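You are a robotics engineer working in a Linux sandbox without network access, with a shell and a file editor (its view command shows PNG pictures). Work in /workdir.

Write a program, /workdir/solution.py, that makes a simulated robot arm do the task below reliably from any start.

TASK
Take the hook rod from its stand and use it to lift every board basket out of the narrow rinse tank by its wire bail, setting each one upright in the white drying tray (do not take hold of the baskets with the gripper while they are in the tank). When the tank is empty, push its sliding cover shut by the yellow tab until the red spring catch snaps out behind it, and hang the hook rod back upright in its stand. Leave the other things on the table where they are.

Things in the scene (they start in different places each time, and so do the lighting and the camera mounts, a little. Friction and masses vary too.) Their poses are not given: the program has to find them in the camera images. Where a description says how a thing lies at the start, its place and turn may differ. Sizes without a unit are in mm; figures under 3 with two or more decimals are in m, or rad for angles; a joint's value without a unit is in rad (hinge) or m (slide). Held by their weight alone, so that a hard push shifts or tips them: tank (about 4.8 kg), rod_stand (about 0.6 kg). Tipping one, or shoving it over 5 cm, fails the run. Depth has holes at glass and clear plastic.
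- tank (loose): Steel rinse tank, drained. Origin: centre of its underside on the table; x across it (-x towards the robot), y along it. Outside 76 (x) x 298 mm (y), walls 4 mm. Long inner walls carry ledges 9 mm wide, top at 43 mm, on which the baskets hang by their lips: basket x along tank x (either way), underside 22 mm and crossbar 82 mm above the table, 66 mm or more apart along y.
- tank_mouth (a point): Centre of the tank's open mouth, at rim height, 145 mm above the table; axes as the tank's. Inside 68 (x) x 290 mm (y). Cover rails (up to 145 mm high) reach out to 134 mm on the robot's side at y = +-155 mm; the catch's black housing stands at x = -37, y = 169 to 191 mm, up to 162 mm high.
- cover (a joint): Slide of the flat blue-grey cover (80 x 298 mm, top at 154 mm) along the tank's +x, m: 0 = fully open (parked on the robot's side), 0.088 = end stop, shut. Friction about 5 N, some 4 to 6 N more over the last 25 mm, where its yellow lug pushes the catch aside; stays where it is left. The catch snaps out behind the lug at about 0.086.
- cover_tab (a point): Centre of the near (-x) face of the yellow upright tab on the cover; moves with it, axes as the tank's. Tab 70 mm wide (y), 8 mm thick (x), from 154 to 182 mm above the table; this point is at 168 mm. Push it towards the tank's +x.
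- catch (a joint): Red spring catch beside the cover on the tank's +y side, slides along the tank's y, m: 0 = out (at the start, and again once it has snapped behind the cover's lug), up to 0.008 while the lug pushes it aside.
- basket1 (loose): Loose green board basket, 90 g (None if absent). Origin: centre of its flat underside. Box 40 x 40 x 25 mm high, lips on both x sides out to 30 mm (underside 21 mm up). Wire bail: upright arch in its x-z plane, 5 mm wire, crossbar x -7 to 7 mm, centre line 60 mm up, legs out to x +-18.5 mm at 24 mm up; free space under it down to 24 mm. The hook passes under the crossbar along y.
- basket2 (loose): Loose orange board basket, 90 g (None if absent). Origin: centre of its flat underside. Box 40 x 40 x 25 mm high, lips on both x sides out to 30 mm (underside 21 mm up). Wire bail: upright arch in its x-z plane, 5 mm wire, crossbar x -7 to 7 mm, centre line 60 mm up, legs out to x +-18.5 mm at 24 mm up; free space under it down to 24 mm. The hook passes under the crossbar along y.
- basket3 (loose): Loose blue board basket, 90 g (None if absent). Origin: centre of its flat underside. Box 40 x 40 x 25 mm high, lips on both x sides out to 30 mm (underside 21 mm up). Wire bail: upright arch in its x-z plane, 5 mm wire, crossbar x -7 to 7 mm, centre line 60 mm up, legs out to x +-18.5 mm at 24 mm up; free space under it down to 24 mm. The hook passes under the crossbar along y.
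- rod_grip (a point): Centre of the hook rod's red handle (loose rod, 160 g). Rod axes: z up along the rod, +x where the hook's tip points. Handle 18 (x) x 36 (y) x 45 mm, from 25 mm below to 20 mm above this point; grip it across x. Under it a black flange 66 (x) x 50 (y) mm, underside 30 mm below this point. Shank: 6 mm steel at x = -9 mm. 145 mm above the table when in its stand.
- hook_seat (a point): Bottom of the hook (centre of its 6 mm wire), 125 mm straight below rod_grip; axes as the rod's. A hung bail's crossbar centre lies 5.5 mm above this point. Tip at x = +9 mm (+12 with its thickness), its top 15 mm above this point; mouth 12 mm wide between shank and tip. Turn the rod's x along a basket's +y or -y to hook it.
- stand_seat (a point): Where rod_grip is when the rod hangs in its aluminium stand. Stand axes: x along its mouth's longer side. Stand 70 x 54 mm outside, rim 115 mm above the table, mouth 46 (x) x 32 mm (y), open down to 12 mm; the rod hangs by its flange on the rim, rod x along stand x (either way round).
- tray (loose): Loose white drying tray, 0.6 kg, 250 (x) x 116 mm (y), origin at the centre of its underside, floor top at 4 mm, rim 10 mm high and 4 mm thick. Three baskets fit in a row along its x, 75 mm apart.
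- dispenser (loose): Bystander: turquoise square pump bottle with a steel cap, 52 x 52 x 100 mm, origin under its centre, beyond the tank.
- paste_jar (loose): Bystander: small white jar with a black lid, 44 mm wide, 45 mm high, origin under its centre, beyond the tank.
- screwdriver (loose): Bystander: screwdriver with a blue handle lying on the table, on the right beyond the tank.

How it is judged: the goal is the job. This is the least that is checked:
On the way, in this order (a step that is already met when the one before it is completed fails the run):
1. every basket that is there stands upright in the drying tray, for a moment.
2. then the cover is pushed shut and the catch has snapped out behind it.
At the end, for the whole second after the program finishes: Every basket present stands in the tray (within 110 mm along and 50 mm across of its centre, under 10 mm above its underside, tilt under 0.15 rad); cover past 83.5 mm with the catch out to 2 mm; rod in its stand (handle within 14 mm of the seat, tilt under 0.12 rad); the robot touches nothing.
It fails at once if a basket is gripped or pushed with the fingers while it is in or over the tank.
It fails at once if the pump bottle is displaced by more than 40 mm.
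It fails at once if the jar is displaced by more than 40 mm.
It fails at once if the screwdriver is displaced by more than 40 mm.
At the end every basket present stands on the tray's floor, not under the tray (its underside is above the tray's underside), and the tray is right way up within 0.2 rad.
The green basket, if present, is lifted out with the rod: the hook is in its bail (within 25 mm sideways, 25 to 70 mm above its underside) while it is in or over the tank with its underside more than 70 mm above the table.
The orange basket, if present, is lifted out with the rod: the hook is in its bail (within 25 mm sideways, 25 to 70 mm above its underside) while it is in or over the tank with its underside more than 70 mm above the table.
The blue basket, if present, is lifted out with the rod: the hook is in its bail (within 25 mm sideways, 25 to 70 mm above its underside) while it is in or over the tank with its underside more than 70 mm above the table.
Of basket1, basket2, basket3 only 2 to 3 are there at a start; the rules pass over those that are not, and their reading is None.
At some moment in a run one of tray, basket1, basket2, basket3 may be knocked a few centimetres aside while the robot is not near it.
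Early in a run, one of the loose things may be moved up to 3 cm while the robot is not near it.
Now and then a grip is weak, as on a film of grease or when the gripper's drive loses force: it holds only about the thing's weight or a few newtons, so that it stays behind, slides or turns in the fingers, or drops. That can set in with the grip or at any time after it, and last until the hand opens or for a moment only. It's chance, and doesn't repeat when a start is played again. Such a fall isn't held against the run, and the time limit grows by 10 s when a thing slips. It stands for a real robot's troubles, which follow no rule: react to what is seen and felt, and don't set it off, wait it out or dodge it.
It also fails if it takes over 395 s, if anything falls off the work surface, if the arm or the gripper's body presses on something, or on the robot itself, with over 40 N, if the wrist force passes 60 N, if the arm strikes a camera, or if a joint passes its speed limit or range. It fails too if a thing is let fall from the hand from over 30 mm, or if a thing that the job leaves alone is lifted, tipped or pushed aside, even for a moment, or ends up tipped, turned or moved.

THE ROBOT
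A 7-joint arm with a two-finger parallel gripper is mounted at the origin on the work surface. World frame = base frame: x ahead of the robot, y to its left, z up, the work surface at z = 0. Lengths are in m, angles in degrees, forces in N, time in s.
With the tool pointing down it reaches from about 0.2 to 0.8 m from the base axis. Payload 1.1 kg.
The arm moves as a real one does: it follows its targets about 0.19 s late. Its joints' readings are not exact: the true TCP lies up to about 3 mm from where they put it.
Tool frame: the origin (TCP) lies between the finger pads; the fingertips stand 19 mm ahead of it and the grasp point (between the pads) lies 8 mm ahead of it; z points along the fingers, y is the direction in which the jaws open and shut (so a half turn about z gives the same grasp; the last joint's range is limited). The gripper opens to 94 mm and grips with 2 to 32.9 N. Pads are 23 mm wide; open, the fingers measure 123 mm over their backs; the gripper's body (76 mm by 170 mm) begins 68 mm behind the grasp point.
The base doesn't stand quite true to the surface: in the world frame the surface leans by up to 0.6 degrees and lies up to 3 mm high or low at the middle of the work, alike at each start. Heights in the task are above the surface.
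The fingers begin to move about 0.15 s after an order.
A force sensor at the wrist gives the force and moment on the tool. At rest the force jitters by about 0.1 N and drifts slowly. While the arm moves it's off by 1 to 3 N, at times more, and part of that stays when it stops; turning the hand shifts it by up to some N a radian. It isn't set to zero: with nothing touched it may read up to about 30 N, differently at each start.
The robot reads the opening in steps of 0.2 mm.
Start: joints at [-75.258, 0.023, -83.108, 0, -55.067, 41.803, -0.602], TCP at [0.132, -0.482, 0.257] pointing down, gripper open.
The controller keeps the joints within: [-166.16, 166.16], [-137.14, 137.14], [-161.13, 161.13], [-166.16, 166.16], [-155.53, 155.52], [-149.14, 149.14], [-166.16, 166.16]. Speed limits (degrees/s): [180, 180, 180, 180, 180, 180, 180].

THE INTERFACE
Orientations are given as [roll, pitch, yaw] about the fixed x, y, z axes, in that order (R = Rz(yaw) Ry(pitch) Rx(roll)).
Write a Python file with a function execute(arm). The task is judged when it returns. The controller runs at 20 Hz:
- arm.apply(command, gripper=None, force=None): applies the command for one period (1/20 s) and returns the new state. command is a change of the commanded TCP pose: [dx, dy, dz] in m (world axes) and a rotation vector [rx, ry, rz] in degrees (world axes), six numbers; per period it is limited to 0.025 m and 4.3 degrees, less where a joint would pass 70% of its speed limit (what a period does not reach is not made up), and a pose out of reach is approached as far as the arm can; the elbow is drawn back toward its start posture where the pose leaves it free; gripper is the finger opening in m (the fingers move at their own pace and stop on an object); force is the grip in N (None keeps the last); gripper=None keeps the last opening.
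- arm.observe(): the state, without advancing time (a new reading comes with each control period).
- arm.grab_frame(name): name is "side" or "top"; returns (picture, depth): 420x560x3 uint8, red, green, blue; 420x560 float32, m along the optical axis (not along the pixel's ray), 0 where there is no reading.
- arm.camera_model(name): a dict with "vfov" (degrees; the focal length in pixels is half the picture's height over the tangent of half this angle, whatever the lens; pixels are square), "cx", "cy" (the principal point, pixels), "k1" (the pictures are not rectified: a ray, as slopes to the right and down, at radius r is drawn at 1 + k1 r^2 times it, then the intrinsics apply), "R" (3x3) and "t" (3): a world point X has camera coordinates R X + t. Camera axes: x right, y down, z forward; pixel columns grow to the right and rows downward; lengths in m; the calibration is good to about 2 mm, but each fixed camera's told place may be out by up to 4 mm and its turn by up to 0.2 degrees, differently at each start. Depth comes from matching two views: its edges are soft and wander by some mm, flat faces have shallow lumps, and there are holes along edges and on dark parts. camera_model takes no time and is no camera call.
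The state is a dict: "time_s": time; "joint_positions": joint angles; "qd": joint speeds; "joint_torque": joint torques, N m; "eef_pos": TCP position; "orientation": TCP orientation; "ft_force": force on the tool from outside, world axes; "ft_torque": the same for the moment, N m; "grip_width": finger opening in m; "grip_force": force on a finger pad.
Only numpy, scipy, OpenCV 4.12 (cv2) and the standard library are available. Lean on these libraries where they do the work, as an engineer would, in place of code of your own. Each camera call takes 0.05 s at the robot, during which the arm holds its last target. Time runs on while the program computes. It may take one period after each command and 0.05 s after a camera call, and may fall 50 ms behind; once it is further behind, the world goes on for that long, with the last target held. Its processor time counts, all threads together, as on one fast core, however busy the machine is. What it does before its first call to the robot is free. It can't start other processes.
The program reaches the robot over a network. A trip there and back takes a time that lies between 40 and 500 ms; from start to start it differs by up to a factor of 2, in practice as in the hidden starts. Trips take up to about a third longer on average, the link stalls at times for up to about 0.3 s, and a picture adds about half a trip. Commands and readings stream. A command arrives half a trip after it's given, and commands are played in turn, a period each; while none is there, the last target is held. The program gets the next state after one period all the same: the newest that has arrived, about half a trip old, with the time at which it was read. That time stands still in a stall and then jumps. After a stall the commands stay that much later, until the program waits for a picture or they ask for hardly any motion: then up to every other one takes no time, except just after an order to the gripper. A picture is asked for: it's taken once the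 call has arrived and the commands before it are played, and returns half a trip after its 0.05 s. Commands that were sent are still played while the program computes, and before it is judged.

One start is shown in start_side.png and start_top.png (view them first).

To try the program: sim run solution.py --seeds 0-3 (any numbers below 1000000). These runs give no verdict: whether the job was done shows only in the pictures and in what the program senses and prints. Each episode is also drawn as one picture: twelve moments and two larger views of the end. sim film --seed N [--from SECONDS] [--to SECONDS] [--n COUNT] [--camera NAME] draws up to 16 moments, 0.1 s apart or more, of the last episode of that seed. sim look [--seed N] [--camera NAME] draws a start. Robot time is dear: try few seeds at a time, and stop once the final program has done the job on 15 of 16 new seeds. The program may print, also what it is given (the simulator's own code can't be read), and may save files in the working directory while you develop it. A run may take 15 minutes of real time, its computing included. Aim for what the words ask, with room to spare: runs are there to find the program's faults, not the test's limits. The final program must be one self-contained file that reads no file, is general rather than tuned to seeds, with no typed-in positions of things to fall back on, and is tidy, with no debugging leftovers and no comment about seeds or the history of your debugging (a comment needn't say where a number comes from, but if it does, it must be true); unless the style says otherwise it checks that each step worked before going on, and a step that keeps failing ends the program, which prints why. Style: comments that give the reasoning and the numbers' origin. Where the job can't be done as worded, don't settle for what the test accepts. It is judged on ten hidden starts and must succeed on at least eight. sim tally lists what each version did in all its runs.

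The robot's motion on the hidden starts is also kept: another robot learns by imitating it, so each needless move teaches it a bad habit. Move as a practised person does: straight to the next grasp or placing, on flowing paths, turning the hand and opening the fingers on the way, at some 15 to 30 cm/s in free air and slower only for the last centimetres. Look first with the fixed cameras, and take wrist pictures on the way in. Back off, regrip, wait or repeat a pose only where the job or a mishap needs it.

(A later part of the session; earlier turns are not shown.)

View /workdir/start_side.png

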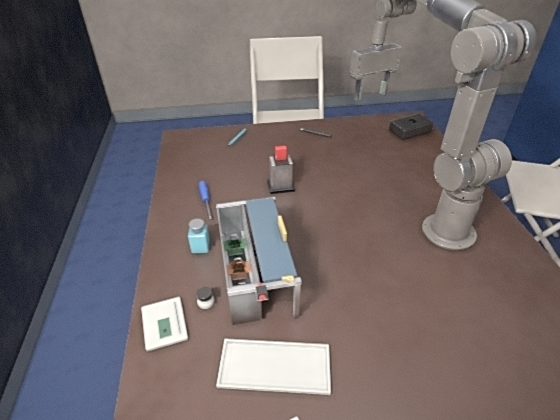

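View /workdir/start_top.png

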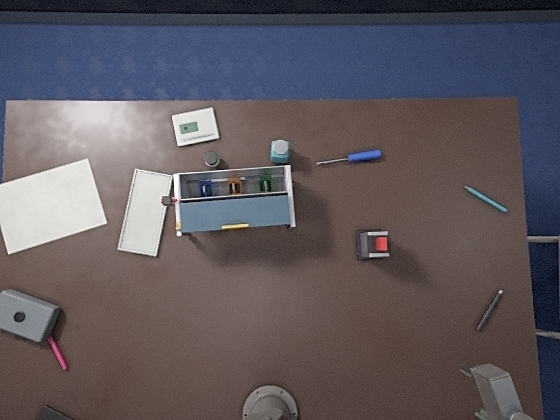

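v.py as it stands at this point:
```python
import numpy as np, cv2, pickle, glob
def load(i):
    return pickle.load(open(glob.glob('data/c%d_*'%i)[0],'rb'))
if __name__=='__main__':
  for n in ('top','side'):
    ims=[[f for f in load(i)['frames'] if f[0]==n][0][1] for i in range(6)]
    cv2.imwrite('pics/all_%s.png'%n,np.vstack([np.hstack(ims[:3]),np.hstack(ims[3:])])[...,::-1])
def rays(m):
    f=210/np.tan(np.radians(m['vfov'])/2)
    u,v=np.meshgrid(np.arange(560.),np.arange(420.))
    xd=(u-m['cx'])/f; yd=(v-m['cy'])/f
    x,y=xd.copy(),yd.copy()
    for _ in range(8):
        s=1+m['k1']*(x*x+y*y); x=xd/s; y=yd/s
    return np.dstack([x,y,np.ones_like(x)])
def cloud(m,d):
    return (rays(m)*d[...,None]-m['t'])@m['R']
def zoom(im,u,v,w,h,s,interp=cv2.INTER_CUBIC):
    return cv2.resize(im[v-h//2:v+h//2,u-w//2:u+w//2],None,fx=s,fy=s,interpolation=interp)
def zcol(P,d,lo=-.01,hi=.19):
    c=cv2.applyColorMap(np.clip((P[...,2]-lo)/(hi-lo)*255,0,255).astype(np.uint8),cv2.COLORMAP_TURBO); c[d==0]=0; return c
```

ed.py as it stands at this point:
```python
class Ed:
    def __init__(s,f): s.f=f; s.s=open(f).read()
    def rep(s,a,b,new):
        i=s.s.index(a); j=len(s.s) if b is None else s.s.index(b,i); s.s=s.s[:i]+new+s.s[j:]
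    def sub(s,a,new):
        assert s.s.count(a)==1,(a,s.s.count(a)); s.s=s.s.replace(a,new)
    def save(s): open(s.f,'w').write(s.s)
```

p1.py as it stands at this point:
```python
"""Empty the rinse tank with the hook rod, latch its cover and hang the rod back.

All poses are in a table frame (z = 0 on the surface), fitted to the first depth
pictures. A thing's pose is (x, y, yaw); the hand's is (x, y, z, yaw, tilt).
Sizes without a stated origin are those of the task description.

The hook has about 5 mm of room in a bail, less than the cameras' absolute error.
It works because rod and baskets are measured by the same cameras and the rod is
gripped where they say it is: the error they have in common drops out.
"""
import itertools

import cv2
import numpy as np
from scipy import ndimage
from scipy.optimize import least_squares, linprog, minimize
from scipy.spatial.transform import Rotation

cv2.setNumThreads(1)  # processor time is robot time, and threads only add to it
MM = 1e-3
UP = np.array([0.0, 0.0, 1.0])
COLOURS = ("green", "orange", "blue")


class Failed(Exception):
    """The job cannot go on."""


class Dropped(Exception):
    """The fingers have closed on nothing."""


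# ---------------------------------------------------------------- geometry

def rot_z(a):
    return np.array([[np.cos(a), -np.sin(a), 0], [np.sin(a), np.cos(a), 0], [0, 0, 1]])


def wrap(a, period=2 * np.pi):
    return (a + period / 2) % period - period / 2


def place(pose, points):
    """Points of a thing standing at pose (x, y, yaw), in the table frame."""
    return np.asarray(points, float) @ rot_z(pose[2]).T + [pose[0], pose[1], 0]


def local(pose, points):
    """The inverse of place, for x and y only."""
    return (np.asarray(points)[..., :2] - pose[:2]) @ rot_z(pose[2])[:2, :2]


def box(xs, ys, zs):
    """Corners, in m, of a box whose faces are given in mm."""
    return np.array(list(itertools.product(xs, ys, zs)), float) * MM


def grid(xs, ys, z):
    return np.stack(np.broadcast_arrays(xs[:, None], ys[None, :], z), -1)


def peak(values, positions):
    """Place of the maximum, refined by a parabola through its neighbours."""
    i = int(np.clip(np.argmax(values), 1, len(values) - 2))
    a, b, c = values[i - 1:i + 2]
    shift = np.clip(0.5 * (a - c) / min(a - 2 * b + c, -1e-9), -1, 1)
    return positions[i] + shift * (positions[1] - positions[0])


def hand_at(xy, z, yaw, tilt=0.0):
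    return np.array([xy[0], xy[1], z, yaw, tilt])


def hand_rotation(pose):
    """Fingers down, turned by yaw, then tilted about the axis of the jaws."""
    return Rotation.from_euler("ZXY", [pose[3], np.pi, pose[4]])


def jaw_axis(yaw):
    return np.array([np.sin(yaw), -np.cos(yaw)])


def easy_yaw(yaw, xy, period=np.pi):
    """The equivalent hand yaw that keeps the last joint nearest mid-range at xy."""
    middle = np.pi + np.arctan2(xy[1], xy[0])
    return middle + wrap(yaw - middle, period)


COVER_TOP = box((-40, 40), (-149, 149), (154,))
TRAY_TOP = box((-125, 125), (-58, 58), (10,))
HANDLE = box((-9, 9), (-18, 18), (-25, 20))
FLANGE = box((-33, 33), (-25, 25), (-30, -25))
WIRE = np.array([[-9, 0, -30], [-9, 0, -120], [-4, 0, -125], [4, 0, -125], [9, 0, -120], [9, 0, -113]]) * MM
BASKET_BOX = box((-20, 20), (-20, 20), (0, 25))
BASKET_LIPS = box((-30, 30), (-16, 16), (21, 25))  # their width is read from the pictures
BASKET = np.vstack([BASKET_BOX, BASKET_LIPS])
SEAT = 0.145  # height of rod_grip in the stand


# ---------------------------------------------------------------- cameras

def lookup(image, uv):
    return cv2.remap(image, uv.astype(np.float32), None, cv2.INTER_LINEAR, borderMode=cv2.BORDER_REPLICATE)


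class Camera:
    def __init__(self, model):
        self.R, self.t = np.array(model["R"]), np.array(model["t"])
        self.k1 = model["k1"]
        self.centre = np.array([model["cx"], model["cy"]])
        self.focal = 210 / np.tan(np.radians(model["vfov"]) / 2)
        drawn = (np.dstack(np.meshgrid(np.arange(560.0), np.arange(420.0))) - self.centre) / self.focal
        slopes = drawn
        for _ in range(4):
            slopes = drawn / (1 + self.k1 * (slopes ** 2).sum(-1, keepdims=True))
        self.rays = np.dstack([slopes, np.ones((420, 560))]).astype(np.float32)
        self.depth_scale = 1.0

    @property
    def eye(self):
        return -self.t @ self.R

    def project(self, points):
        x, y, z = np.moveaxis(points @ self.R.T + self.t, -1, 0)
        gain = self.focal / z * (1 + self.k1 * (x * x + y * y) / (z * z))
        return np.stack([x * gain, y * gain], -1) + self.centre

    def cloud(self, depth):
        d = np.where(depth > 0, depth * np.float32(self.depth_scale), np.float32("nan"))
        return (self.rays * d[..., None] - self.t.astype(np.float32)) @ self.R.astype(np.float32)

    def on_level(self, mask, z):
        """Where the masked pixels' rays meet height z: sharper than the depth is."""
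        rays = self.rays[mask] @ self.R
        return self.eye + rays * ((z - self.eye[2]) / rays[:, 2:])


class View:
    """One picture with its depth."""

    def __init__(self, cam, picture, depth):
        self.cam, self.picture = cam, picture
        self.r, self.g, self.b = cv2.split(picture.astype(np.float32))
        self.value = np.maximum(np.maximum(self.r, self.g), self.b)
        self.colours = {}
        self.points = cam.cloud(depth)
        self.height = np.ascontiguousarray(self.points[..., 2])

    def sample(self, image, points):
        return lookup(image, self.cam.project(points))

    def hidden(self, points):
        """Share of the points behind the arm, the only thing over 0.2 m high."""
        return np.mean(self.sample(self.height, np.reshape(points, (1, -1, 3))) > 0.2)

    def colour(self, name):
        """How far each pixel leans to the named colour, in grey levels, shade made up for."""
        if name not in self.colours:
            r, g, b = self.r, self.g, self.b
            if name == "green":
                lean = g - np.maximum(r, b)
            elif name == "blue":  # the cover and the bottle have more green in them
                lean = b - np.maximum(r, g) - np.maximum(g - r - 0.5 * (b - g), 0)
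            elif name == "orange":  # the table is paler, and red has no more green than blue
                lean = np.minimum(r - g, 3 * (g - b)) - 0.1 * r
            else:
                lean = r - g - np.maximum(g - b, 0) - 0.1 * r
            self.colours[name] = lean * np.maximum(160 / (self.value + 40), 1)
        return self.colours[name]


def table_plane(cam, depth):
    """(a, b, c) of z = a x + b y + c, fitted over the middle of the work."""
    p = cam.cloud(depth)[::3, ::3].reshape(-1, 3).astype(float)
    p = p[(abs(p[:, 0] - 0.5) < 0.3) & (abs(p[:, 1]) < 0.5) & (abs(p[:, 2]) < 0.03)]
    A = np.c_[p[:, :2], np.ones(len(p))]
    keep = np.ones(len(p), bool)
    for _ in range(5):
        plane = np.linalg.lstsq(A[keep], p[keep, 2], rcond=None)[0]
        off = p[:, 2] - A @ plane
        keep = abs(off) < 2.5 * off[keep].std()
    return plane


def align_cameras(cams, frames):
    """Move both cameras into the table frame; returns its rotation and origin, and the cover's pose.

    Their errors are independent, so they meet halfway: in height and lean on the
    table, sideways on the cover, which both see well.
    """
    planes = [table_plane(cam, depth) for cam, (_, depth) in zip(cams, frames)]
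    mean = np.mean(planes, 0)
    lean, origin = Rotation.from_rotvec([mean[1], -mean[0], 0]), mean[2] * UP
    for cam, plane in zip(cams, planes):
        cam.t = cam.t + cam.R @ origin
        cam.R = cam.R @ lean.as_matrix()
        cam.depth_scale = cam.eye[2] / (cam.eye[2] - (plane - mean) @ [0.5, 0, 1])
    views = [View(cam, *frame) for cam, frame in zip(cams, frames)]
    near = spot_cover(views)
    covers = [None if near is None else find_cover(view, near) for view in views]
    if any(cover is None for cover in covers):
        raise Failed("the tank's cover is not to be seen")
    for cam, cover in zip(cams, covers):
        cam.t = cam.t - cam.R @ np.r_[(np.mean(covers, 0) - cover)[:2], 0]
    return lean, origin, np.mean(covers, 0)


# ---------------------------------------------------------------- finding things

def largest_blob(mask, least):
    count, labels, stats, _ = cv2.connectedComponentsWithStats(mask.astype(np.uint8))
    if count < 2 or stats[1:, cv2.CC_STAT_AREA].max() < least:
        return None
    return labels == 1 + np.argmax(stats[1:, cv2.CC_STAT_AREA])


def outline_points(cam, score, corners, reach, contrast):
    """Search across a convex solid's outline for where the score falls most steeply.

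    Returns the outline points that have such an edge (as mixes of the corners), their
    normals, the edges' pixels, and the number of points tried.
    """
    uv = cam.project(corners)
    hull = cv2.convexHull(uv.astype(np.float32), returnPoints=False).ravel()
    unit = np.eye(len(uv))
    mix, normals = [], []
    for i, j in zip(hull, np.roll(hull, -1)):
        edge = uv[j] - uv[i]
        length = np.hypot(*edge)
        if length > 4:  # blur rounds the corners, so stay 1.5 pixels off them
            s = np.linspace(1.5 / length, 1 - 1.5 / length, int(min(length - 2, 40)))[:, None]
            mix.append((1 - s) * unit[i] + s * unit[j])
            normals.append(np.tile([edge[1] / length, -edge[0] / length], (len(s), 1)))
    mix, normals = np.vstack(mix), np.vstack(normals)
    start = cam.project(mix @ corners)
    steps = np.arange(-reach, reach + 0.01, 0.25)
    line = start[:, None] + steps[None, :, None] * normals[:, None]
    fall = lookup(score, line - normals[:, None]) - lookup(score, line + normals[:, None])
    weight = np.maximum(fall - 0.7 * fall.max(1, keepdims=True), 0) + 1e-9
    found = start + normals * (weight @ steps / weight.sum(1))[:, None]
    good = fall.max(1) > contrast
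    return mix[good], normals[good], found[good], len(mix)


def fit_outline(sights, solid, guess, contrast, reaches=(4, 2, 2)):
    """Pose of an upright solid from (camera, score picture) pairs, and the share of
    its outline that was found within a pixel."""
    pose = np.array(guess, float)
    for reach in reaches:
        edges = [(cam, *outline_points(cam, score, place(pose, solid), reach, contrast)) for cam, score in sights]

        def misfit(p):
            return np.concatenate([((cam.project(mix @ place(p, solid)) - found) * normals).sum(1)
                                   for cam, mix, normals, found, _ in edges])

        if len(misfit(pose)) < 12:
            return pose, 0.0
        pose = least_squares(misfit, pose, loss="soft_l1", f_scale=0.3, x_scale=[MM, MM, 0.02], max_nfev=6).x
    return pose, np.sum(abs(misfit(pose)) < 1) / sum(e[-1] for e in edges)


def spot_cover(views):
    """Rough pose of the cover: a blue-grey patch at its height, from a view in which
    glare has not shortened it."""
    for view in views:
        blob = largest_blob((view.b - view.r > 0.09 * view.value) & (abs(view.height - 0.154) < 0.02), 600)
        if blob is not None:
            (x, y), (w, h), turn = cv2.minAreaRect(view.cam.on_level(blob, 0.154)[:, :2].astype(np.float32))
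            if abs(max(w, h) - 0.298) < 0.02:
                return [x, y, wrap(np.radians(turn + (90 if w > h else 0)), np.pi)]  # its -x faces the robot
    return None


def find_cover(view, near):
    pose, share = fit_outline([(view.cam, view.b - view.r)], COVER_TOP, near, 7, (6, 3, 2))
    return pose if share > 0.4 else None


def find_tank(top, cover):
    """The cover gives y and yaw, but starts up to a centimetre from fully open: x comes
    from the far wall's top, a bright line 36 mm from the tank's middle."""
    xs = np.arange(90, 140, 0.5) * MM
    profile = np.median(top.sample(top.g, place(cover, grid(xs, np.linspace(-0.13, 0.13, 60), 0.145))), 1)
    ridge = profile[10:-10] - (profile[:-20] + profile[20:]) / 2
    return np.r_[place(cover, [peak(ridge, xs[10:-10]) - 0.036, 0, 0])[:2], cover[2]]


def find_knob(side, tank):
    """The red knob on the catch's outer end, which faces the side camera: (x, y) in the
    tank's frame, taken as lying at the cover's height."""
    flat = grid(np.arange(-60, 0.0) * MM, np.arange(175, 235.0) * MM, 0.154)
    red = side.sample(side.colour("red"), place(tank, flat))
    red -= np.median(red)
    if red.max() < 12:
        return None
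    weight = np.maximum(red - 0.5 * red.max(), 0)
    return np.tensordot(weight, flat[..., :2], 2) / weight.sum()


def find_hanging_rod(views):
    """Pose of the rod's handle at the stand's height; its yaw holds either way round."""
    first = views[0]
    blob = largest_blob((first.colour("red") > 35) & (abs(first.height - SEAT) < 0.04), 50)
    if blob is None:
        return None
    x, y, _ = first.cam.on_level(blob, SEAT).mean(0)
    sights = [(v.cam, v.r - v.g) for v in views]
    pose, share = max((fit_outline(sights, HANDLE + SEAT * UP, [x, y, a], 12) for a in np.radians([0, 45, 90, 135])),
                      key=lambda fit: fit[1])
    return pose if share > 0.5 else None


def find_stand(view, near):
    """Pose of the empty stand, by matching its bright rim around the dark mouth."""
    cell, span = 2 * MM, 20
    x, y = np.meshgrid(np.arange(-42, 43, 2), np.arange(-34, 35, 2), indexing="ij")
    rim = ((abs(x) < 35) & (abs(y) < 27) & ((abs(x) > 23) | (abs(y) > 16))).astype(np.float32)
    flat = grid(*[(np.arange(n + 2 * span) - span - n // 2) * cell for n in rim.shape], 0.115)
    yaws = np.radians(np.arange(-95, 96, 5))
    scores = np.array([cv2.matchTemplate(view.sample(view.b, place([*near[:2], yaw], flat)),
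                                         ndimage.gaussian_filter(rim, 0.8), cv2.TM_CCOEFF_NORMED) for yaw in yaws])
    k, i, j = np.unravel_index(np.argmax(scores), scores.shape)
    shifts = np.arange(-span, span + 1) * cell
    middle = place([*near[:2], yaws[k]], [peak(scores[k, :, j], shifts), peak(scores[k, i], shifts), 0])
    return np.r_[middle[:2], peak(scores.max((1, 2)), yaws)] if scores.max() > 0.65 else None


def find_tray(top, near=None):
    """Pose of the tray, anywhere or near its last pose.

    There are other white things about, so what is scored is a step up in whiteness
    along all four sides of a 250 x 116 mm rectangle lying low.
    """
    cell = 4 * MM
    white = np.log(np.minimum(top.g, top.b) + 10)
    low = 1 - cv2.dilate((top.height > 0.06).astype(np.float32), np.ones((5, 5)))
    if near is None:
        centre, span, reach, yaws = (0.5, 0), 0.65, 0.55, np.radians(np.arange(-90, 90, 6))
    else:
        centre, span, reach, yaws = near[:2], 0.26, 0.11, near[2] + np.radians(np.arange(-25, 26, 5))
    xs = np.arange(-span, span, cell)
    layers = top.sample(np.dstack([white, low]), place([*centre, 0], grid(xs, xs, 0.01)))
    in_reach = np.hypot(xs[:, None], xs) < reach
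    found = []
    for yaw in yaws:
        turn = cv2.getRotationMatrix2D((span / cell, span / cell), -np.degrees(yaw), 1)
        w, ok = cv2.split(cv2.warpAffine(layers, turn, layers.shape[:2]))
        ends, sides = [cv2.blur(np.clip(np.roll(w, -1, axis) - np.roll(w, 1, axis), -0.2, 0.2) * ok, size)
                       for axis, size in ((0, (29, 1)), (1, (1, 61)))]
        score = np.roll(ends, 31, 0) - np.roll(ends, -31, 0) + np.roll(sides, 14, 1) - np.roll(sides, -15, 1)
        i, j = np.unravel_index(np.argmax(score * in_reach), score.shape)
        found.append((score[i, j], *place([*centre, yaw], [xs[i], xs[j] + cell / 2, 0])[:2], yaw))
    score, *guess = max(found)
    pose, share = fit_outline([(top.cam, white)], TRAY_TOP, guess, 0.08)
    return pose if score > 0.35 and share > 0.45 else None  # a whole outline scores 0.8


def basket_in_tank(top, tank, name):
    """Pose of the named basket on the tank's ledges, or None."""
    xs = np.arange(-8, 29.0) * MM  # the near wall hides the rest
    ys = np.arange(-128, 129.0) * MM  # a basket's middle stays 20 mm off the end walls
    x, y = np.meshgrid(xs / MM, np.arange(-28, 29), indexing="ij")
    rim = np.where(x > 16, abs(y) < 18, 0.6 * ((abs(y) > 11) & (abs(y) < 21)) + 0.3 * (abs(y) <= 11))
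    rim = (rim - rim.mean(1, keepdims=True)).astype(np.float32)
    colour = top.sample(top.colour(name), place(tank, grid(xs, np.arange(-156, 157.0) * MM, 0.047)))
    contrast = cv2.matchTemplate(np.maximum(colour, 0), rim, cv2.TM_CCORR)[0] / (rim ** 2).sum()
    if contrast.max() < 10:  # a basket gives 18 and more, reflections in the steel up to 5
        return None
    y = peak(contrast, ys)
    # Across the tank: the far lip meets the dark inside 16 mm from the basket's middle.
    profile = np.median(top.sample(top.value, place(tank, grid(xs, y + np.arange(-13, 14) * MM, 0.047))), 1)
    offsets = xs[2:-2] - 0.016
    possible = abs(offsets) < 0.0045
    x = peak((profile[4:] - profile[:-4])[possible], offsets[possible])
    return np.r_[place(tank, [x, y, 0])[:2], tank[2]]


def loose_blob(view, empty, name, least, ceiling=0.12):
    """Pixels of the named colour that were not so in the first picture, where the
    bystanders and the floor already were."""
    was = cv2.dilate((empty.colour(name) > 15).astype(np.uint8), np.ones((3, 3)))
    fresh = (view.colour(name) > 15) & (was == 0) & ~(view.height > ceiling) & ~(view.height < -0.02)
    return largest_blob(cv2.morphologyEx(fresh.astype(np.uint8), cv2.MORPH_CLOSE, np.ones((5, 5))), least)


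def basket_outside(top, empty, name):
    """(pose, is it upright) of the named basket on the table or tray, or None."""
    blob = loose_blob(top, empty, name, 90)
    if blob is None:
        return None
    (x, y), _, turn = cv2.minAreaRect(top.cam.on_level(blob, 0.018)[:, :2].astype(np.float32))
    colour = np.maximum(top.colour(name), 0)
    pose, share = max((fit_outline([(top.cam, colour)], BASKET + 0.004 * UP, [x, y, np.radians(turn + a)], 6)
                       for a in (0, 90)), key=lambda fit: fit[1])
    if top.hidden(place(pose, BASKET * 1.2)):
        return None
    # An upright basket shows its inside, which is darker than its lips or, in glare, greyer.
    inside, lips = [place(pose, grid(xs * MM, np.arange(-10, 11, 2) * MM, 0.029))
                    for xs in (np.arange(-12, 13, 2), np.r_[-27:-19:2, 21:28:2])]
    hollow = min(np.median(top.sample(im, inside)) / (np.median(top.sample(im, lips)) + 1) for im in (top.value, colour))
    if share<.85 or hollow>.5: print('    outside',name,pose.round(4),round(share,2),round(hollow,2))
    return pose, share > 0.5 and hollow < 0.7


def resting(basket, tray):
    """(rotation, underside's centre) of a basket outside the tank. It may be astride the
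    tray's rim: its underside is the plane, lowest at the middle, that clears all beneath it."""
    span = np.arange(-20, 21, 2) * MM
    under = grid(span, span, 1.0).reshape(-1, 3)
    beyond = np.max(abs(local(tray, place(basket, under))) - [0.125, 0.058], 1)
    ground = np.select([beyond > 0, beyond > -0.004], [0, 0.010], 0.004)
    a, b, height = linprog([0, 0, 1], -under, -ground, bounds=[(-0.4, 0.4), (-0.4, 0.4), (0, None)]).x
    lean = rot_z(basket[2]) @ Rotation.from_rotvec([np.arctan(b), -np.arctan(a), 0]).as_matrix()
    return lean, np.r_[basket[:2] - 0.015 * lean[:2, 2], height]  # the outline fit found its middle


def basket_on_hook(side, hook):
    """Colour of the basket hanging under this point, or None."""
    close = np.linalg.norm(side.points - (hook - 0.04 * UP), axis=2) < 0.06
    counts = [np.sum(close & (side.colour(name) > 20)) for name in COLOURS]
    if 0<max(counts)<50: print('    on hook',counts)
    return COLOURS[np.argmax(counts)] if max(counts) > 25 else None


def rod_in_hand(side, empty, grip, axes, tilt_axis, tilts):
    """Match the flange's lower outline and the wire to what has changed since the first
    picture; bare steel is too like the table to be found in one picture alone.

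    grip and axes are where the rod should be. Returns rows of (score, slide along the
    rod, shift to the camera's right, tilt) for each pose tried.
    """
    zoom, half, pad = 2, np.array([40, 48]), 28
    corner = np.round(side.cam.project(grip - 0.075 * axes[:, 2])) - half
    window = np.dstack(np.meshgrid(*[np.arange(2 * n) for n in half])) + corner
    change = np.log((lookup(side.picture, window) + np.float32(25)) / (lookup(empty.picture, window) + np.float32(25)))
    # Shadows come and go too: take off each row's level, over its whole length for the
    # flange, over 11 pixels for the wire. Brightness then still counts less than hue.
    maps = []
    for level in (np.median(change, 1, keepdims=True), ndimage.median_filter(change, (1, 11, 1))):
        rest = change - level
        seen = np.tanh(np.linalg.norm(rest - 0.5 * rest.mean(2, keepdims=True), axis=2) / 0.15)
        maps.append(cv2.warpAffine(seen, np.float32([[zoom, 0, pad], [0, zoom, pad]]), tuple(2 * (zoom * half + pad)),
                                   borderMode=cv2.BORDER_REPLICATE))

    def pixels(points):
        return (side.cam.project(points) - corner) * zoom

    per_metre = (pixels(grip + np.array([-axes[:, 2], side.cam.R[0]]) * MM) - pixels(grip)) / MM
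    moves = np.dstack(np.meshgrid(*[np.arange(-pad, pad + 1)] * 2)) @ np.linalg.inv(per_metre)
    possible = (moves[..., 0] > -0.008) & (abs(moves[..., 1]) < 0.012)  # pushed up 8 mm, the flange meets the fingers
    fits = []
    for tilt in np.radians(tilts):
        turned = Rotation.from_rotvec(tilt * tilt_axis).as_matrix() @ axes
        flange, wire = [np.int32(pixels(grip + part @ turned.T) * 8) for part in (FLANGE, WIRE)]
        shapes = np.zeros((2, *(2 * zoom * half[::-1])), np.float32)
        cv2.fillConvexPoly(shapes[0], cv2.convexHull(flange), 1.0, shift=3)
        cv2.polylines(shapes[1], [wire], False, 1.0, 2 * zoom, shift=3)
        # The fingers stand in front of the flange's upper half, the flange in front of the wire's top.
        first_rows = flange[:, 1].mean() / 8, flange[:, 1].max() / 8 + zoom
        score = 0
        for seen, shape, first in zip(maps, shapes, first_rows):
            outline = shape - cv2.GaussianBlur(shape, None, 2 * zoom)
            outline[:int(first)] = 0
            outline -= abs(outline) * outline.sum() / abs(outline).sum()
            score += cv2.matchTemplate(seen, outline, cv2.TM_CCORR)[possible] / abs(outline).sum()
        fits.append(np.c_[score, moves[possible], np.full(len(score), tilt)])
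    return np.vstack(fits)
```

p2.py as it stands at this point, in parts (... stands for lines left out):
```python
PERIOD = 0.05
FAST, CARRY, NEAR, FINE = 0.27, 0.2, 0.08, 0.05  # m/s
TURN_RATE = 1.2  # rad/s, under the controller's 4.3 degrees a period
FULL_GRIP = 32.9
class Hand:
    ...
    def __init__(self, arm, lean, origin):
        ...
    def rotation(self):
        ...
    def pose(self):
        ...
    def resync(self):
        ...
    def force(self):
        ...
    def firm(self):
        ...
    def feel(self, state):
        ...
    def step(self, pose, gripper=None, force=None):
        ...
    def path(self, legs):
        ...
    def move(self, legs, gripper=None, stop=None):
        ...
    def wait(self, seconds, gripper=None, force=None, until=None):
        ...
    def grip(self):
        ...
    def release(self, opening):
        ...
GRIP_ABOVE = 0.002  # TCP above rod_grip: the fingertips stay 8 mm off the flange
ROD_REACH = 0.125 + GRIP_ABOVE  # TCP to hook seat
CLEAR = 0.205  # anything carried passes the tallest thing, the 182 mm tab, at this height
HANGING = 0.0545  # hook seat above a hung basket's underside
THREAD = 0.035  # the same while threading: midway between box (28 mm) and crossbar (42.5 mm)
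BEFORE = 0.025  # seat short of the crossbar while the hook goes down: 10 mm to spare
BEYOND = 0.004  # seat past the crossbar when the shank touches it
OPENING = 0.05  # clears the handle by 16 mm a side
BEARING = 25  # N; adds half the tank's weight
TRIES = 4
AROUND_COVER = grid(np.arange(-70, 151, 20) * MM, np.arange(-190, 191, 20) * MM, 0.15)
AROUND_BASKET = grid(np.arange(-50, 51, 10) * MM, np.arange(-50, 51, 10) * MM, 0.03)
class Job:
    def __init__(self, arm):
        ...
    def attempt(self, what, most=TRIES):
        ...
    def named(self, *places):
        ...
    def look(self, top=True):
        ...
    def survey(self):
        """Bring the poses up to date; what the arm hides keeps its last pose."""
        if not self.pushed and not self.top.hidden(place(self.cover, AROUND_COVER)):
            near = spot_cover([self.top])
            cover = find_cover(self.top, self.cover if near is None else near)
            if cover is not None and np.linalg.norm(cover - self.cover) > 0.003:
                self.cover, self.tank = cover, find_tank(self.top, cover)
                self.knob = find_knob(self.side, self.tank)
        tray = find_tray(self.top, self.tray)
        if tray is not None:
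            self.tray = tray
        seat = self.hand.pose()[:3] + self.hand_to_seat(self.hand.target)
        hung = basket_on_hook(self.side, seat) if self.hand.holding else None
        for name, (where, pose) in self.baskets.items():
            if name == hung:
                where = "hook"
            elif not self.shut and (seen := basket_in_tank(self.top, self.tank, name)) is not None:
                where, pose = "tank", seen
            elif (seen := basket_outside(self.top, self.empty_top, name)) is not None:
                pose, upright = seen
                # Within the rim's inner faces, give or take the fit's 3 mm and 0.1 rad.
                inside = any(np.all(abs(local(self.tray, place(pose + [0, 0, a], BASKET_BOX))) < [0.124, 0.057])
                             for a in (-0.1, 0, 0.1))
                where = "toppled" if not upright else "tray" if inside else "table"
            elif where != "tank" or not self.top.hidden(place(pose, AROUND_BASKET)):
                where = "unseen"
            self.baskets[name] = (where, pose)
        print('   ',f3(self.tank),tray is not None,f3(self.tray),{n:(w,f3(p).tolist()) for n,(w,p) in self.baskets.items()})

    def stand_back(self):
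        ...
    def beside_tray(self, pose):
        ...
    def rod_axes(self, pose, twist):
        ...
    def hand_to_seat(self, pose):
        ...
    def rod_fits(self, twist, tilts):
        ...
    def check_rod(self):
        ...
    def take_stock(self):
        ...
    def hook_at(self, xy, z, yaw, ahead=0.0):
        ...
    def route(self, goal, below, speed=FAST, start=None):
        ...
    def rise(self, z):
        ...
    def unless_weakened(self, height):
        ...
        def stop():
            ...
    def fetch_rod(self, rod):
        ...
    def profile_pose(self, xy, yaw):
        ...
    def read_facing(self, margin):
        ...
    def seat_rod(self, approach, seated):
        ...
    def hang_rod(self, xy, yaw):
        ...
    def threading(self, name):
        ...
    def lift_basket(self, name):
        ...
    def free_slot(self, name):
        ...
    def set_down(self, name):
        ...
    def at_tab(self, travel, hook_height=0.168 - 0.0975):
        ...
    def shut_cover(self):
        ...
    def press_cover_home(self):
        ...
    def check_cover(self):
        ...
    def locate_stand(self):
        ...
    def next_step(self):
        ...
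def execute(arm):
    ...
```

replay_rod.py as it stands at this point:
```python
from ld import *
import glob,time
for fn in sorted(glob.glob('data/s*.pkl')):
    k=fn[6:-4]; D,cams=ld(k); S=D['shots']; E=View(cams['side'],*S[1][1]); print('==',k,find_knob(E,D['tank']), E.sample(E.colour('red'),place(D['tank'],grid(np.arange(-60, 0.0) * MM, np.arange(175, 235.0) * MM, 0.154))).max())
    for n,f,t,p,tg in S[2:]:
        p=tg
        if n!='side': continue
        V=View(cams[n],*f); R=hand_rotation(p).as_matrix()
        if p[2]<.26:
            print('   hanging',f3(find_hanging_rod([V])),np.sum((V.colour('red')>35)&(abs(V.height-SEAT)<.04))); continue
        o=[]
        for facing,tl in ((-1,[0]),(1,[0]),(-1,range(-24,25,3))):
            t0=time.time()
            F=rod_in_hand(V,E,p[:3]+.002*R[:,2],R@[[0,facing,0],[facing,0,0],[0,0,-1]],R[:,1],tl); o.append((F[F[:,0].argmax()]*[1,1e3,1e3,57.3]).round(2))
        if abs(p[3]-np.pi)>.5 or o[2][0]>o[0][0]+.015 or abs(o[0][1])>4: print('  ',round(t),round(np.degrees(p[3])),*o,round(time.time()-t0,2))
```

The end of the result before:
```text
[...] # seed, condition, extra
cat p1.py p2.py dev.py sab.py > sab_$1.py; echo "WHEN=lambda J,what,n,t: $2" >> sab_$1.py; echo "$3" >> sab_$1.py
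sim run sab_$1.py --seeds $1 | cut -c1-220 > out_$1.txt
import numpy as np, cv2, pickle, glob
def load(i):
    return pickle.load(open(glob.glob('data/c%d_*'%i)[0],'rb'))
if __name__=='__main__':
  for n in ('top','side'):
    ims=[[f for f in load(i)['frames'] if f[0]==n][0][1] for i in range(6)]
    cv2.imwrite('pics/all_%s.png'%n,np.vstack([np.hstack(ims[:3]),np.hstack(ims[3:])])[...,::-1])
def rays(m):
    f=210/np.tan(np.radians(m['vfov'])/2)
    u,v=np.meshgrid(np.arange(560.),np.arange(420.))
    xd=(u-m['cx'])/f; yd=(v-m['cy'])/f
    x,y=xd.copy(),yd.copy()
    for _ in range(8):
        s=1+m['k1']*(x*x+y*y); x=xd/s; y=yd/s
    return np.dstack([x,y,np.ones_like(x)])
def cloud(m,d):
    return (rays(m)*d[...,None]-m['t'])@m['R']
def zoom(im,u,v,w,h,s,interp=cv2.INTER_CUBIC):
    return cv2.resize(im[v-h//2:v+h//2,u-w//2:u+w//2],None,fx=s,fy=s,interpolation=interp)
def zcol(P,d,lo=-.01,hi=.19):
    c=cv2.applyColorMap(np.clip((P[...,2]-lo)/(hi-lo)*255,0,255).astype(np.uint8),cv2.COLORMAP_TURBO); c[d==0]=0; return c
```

```bash
cd /workdir; ls data | head -80; cat > t1.py <<'E'
exec(open('ld.py').read())
from v import zoom
D,cams=ld(6235)
tops=[s for s in D['shots'] if s[0]=='top']
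print([round(s[2],1) for s in tops])
E=View(cams['top'],*tops[0][1])
ims=[]
for s in tops[1:]:
    V=View(cams['top'],*s[1])
    print(s[2])
    for n in COLOURS:
        r=basket_outside(V,E,n)
        if r: print(' ',n,f3(r[0]),r[1])
V=View(cams['top'],*tops[-1][1])
a=tops[-1][1][0]
tr=find_tray(E); uv=cams['top'].project(np.r_[tr[:2],0]).astype(int)
z=zoom(a,uv[0],uv[1],140,105,4)
b=np.clip(V.colour('orange')*4,0,255).astype(np.uint8)
e=np.clip(E.colour('orange')*4,0,255).astype(np.uint8)
cv2.imwrite('pics/a.png',np.vstack([np.hstack([a,z]),np.hstack([np.dstack([b]*3),np.dstack([e]*3)])])[...,::-1])
E
python3 t1.py
```

View /workdir/pics/a.png

```text
c0_93098.pkl
c1_93377.pkl
c2_93396.pkl
c3_93863.pkl
c4_98204.pkl
c5_99270.pkl
e0.pkl
e1.pkl
i20798.pkl
i27979.pkl
i3008.pkl
i4503.pkl
i6235.pkl
r15001.pkl
r19276.pkl
r34281.pkl
s10343.pkl
s15001.pkl
s18496.pkl
s19276.pkl
s20798.pkl
s22265.pkl
s27979.pkl
s3008.pkl
s33049.pkl
s34281.pkl
s34500.pkl
s4503.pkl
s5178.pkl
s5180.pkl
s5683.pkl
s6235.pkl
s6448.pkl
s8269.pkl
s8389.pkl
[0.4, 10.9, 18.8, 23.3, 25.8, 33.6, 42.4, 45.0, 52.6, 58.5]
10.8917
18.825
23.3333
    outside orange [0.8077 0.6846 0.7039] 0.0 0.95
  orange [807.7 684.6  40.3] False
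25.7917
    outside orange [0.8194 0.5823 0.0513] 0.0 0.93
  orange [819.4 582.3   2.9] False
33.5583
    outside orange [ 0.4599 -0.4556  1.5767] 0.79 0.02
  orange [ 459.9 -455.6   90.3] True
42.375
    outside orange [ 0.4625 -0.4519  3.0025] 0.68 0.01
  orange [ 462.5 -451.9  172. ] True
45.05
    outside orange [ 0.4598 -0.4556  1.5605] 0.74 0.02
  orange [ 459.8 -455.6   89.4] True
52.6333
    outside orange [ 0.4618 -0.4521  3.2065] 0.72 0.02
  orange [ 461.8 -452.1  183.7] True
58.4583
    outside green [ 0.3707 -0.4603  0.1248] 0.75 0.7
  green [ 370.7 -460.3    7.1] False
    outside orange [ 0.4625 -0.4517  3.0147] 0.72 0.01
  orange [ 462.5 -451.7  172.7] True
Traceback (most recent call last):
  File "/workdir/t1.py", line 20, in <module>
    cv2.imwrite('pics/a.png',np.vstack([np.hstack([a,z]),np.hstack([np.dstack([b]*3),np.dstack([e]*3)])])[...,::-1])
                                        ~~~~~~~~~^^^^^^^
ValueError: all the input array dimensions except for the concatenation axis must match exactly, but along dimension 0, the array at index 0 has size 420 and the array at index 1 has size 416
```

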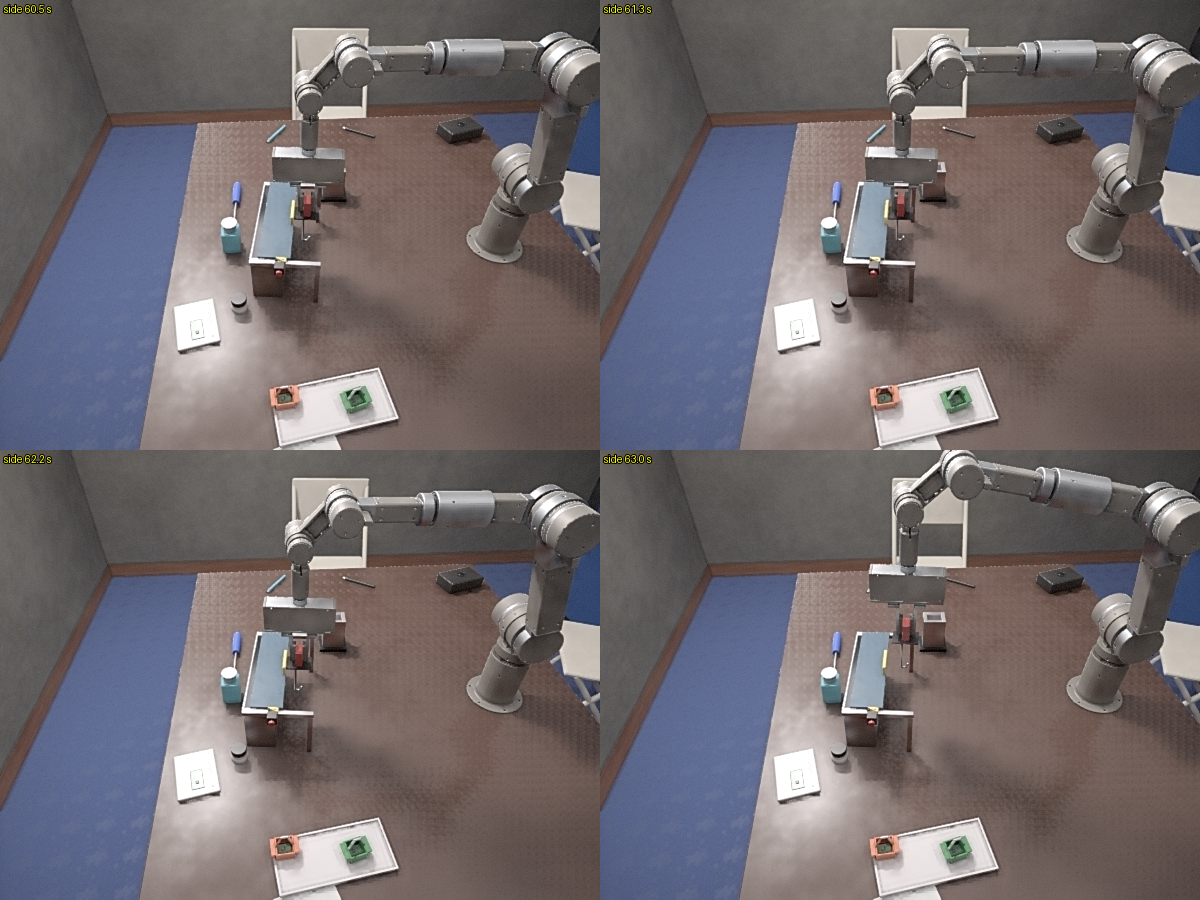

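```bash
cd /workdir; sed -i 's/z=zoom(a,uv\[0\],uv\[1\],140,105,4)/z=cv2.resize(zoom(a,uv[0],uv[1],140,106,4),(560,420))/' t1.py; python3 t1.py >/dev/null
```

View /workdir/pics/a.png

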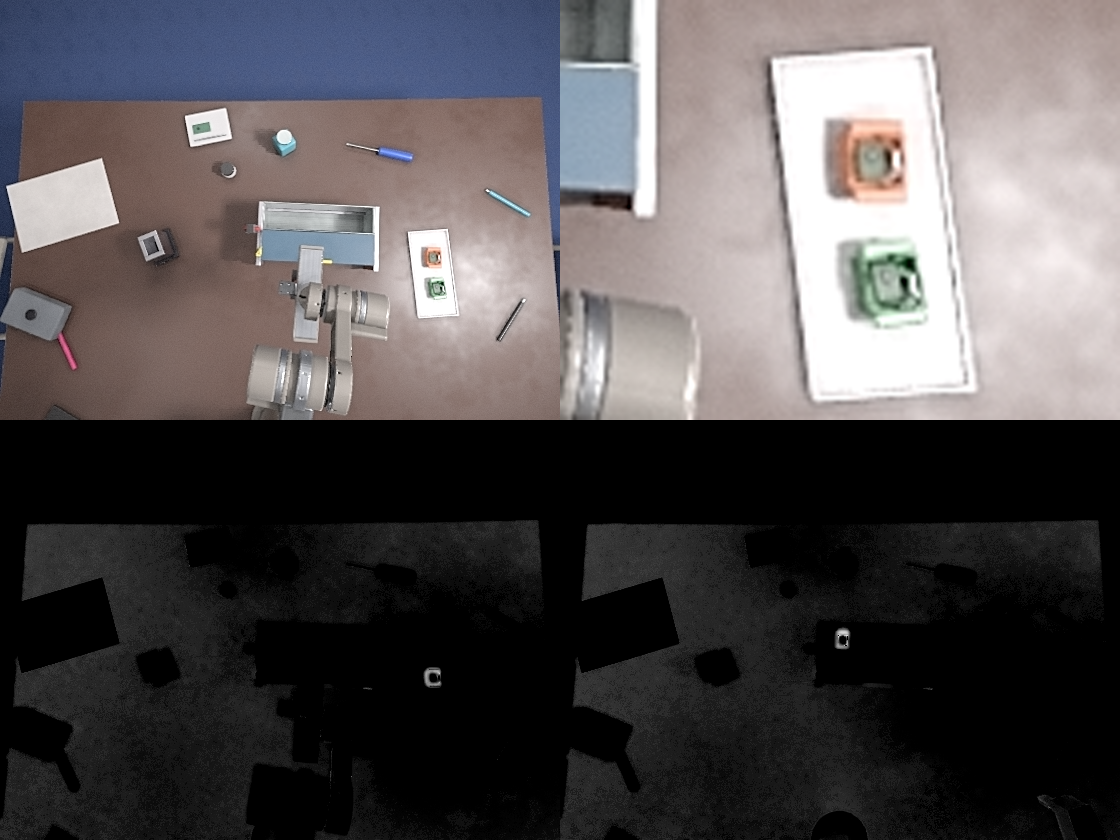

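```bash
cd /workdir; cat > t2.py <<'E'
exec(open('ld.py').read())
D,cams=ld(6235)
tops=[s for s in D['shots'] if s[0]=='top']
cam=cams['top']; V=View(cam,*tops[-1][1])
rows=[]
for name,xy in (('orange',(.461,-.453)),('green',(.3707,-.46))):
    col=np.maximum(V.colour(name),0); row=[]
    c=cam.project(np.r_[xy,.015]).round().astype(int)-20
    for im,a in ((V.picture,0),(np.dstack([np.clip(col*4,0,255).astype(np.uint8)]*3),0),(V.picture,90)):
        pose,share=fit_outline([(cam,col)],BASKET+.004*UP,[*xy,np.radians(a)],6); print(name,f3(pose),share)
        z=cv2.resize(im[c[1]:c[1]+40,c[0]:c[0]+40],None,fx=10,fy=10,interpolation=cv2.INTER_CUBIC)
        uv=(cam.project(place(pose,BASKET+.004*UP))-c+.5)*10
        cv2.polylines(z,[cv2.convexHull(uv.astype(np.int32))],True,(255,0,255),1); row.append(z)
    rows.append(np.hstack(row))
cv2.imwrite('pics/a.png',np.vstack(rows)[...,::-1])
E
python3 t2.py
```

View /workdir/pics/a.png

```text
orange [ 462.5 -451.7   -7.5] 0.723404255319149
orange [ 462.5 -451.7   -7.5] 0.723404255319149
orange [ 460.9 -453.    65.6] 0.4878048780487805
green [ 371.  -460.3    7.6] 0.7916666666666666
green [ 371.  -460.3    7.6] 0.7916666666666666
green [ 371.5 -454.4  100.3] 0.4634146341463415
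```

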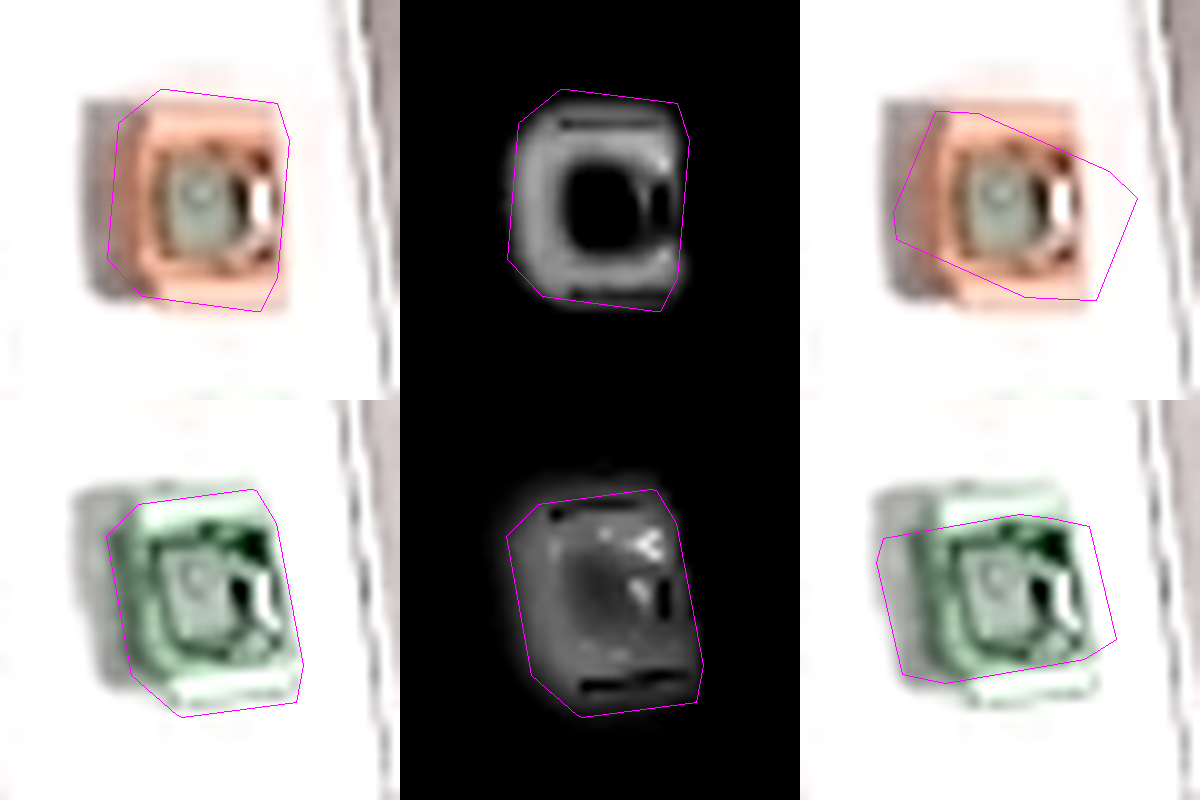

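```bash
cd /workdir; cat > e.py <<'E'
from ed import Ed
e=Ed('p1.py')
e.rep('def loose_blob','def resting','''def fresh_blob(view, empty, name, least):
    """Low-lying pixels that have gained the named colour since the first picture, which
    already had the bystanders and the table's own tint."""
    gain = view.colour(name) - cv2.dilate(np.maximum(empty.colour(name), 0), np.ones((3, 3)))
    fresh = (gain > 15) & ~(view.height > 0.12) & ~(view.height < -0.02)
    return largest_blob(cv2.morphologyEx(fresh.astype(np.uint8), cv2.MORPH_CLOSE, np.ones((5, 5))), least)


def basket_outside(top, empty, name, last_yaw):
    """(pose, is it upright) of the named basket on the table or tray, or None."""
    blob = fresh_blob(top, empty, name, 90)
    if blob is None:
        return None
    (x, y), _, turn = cv2.minAreaRect(top.cam.on_level(blob, 0.018)[:, :2].astype(np.float32))
    colour = np.maximum(top.colour(name), 0)
    # Glare can wash out the lips and leave a square: a close call goes to the last yaw.
    pose, share = max((fit_outline([(top.cam, colour)], BASKET + 0.004 * UP, [x, y, np.radians(turn + a)], 6)
                       for a in (0, 90)), key=lambda fit: fit[1] + 0.08 * np.cos(2 * (fit[0][2] - last_yaw)))
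    if share < 0.2 or top.hidden(place(pose, BASKET * 1.2)):
        return None
    # An upright basket shows its inside, which is darker than its lips or, in glare, greyer.
    inside, lips = [place(pose, grid(xs * MM, np.arange(-10, 11, 2) * MM, 0.029))
                    for xs in (np.arange(-12, 13, 2), np.r_[-27:-19:2, 21:28:2])]
    hollow = min(np.percentile(top.sample(image, inside), 30) / (np.median(top.sample(image, lips)) + 1)
                 for image in (top.value, colour))
    if share<.8 or hollow>.5: print('    outside',name,pose.round(4),round(share,2),round(hollow,2))
    return pose, share > 0.4 and hollow < 0.85


''')
e.save()
e=Ed('p2.py')
e.sub('basket_outside(self.top, self.empty_top, name)','basket_outside(self.top, self.empty_top, name, pose[2])')
e.save()
E
python3 e.py; cat > t1.py <<'E'
exec(open('ld.py').read())
import glob,re
for f in sorted(glob.glob('data/s*.pkl')):
    k=re.findall(r'\d+',f)[0]
    D,cams=ld(k)
    tops=[s for s in D['shots'] if s[0]=='top']
    E=View(cams['top'],*tops[0][1]); tr=find_tray(E)
    out={n:[] for n in COLOURS}
    for s in tops[1:]:
        V=View(cams['top'],*s[1])
        for n in COLOURS:
            r=basket_outside(V,E,n,tr[2])
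            out[n].append('-' if r is None else '%d,%d,%d%s'%(r[0][0]*1e3,r[0][1]*1e3,np.degrees(wrap(r[0][2],np.pi)),'' if r[1] else 'TOP'))
    print(k)
    for n in COLOURS: print('  ',n,' '.join(out[n]))
E
python3 t1.py
```

```text
    outside green [ 0.3845 -0.2546  0.0581] 0.85 0.51
10343
   green - - - - - - 384,-254,3 384,-254,1 384,-255,3
   orange - - - 454,-294,6 454,-294,6 461,-254,7 461,-254,6 460,-254,6 461,-254,5
   blue - - - - - 301,-274,5 301,-273,8 301,-274,6 301,-275,6
15001
   green - - - - - - -
   orange - - - 470,-431,-12 470,-431,-11 470,-430,-11 470,-431,-11
   blue - - - - 376,-417,-12 376,-417,-11 347,-381,-11
    outside orange [0.33   0.4303 2.9133] 0.59 0.0
    outside orange [0.3309 0.4299 2.954 ] 0.75 0.0
18496
   green - - - - - - 406,421,-10
   orange - - - - - 330,430,-13 330,429,-10
   blue - - - 485,413,0 - 485,413,0 498,377,-6
19276
   green - - - - -
   orange - - - - -
   blue - - - 548,-356,-10 548,-356,-11
    outside blue [0.5913 0.1949 0.1444] 0.64 0.15
    outside blue [0.5913 0.1947 0.1055] 0.64 0.17
20798
   green - - -
   orange - - -
   blue - 591,194,8 591,194,6
    outside green [ 0.4124 -0.2947  0.0631] 0.7 0.45
22265
   green - - - 412,-294,3 - 412,-291,-1 411,-292,-2
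   orange - - - - - - -
   blue - - - - 313,-258,1 313,-258,0 313,-258,1
27979
   green - - - - - - - - - -
   orange - - - 511,349,0 511,349,0 450,357,1 450,357,1 450,357,1 450,357,1 450,357,1
   blue - - - - - - - 524,354,2 524,354,2 524,354,2
3008
   green - - - -
   orange - - - -
   blue - - - -
    outside green [0.503  0.3688 0.0808] 0.91 0.53
    outside green [0.503  0.3687 0.082 ] 0.91 0.52
    outside green [0.5031 0.3687 0.0913] 0.91 0.53
33049
   green - - - 570,310,4 - 570,309,4 570,309,4 572,292,10 - 503,368,4 503,368,4 503,368,5
   orange - - - - - 581,385,7 581,385,6 581,385,7 581,385,7 581,385,5 581,385,5 581,385,5
   blue - - - - - - 421,357,8 421,357,7 421,357,9 421,357,9 421,357,8 421,357,8
34281
   green - - - - -
   orange - - - - -
   blue - - 623,-403,-1 623,-403,0 623,-403,0
    outside green [ 0.5199 -0.3813  2.9811] 0.89 0.54
    outside green [ 0.5201 -0.3807  2.9519] 0.96 0.56
    outside green [ 0.5202 -0.3804  2.9966] 0.91 0.55
34500
   green - - - - 519,-381,-9 520,-380,-10 520,-380,-8
   orange - - - - - - -
   blue - - - 612,-387,-3 612,-387,-3 612,-387,-4 612,-388,-3
    outside green [0.6566 0.0231 1.8747] 0.59 0.58
4503
   green 656,23,-72 - - 571,351,-1 571,351,-2 571,351,-2 571,351,-2
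   orange - - - - 485,344,6 485,344,6 485,344,6
   blue - - - - - - -
    outside green [ 0.4902  0.348  -0.0543] 0.62 0.47
    outside green [ 0.4903  0.3476 -0.0208] 0.79 0.49
    outside green [0.4902 0.3475 3.0427] 0.71 0.48
    outside green [0.4901 0.3476 2.9931] 0.74 0.48
    outside green [0.49   0.3472 2.9912] 0.77 0.48
    outside green [0.49   0.3472 3.0315] 0.76 0.48
    outside green [0.4902 0.3476 3.0476] 0.67 0.49
5178
   green - - - - - 490,347,-7 490,348,-3 490,347,-1 490,347,0 490,347,-5 490,347,-8 489,347,-8 489,347,-6 490,347,-5
   orange - - - - - - - 649,307,6 649,308,3 649,308,3 649,308,3 649,308,3 649,308,3 649,308,3
   blue - - 651,317,-13 651,317,-13 651,317,-12 651,317,-12 624,349,-7 624,355,2 - 572,332,-1 572,333,0 572,333,0 572,333,0 572,332,-1
    outside green [0.323  0.4243 0.0135] 0.79 0.46
    outside orange [0.5062 0.4318 0.0274] 0.79 0.0
5180
   green - - - - - 322,426,14 323,424,0 321,423,-2 322,425,2
   orange - - - 506,431,-2 506,431,-1 506,431,-2 506,431,-1 506,431,-2 506,431,1
   blue - - - - - - 406,427,5 406,427,4 406,427,2
5683
   green 
   orange 
   blue 
    outside orange [ 0.4617 -0.4522  3.1938] 0.7 0.0
    outside orange [ 0.4625 -0.4519  3.0025] 0.68 0.0
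    outside orange [ 0.4621 -0.4519  3.2057] 0.7 0.0
    outside orange [ 0.4618 -0.4521  3.2065] 0.72 0.0
    outside green [ 0.3707 -0.4603  0.1248] 0.75 0.6
    outside orange [ 0.4625 -0.4517  3.0147] 0.72 0.0
6235
   green - - - - - - - - 370,-460,7
   orange - - - - 461,-452,2 462,-451,-7 462,-451,3 461,-452,3 462,-451,-7
   blue - - - - - - - - -
    outside green [ 0.3955 -0.3926  3.1035] 0.7 0.46
    outside green [ 0.3955 -0.3927  3.1082] 0.79 0.47
6448
   green - - - - 395,-392,-4 395,-392,-1 395,-391,-1 395,-392,-2 395,-392,-1
   orange - - - 557,-393,-3 557,-393,-3 556,-393,-5 556,-393,-1 556,-393,-2 556,-393,-2
   blue - - - - - - - 475,-392,-2 475,-392,-1
    outside orange [0.627  0.4227 2.416 ] 0.44 0.0
8269
   green - - - - - - 530,391,-13 530,391,-12 530,392,-11
   orange - 626,422,-41 - 610,378,-10 - 609,378,-10 609,378,-12 609,378,-12 609,378,-10
   blue - - - - - 433,429,-10 433,429,-8 433,429,-8 433,429,-9
    outside green [ 0.4927 -0.4603  3.0455] 1.0 0.5
8389
   green - - 492,-460,-4 492,-460,-5 492,-460,-5 492,-460,-4 492,-460,-5
   orange - - - - - - -
   blue - - - - 572,-436,-7 572,-436,-7 572,-436,-5
```

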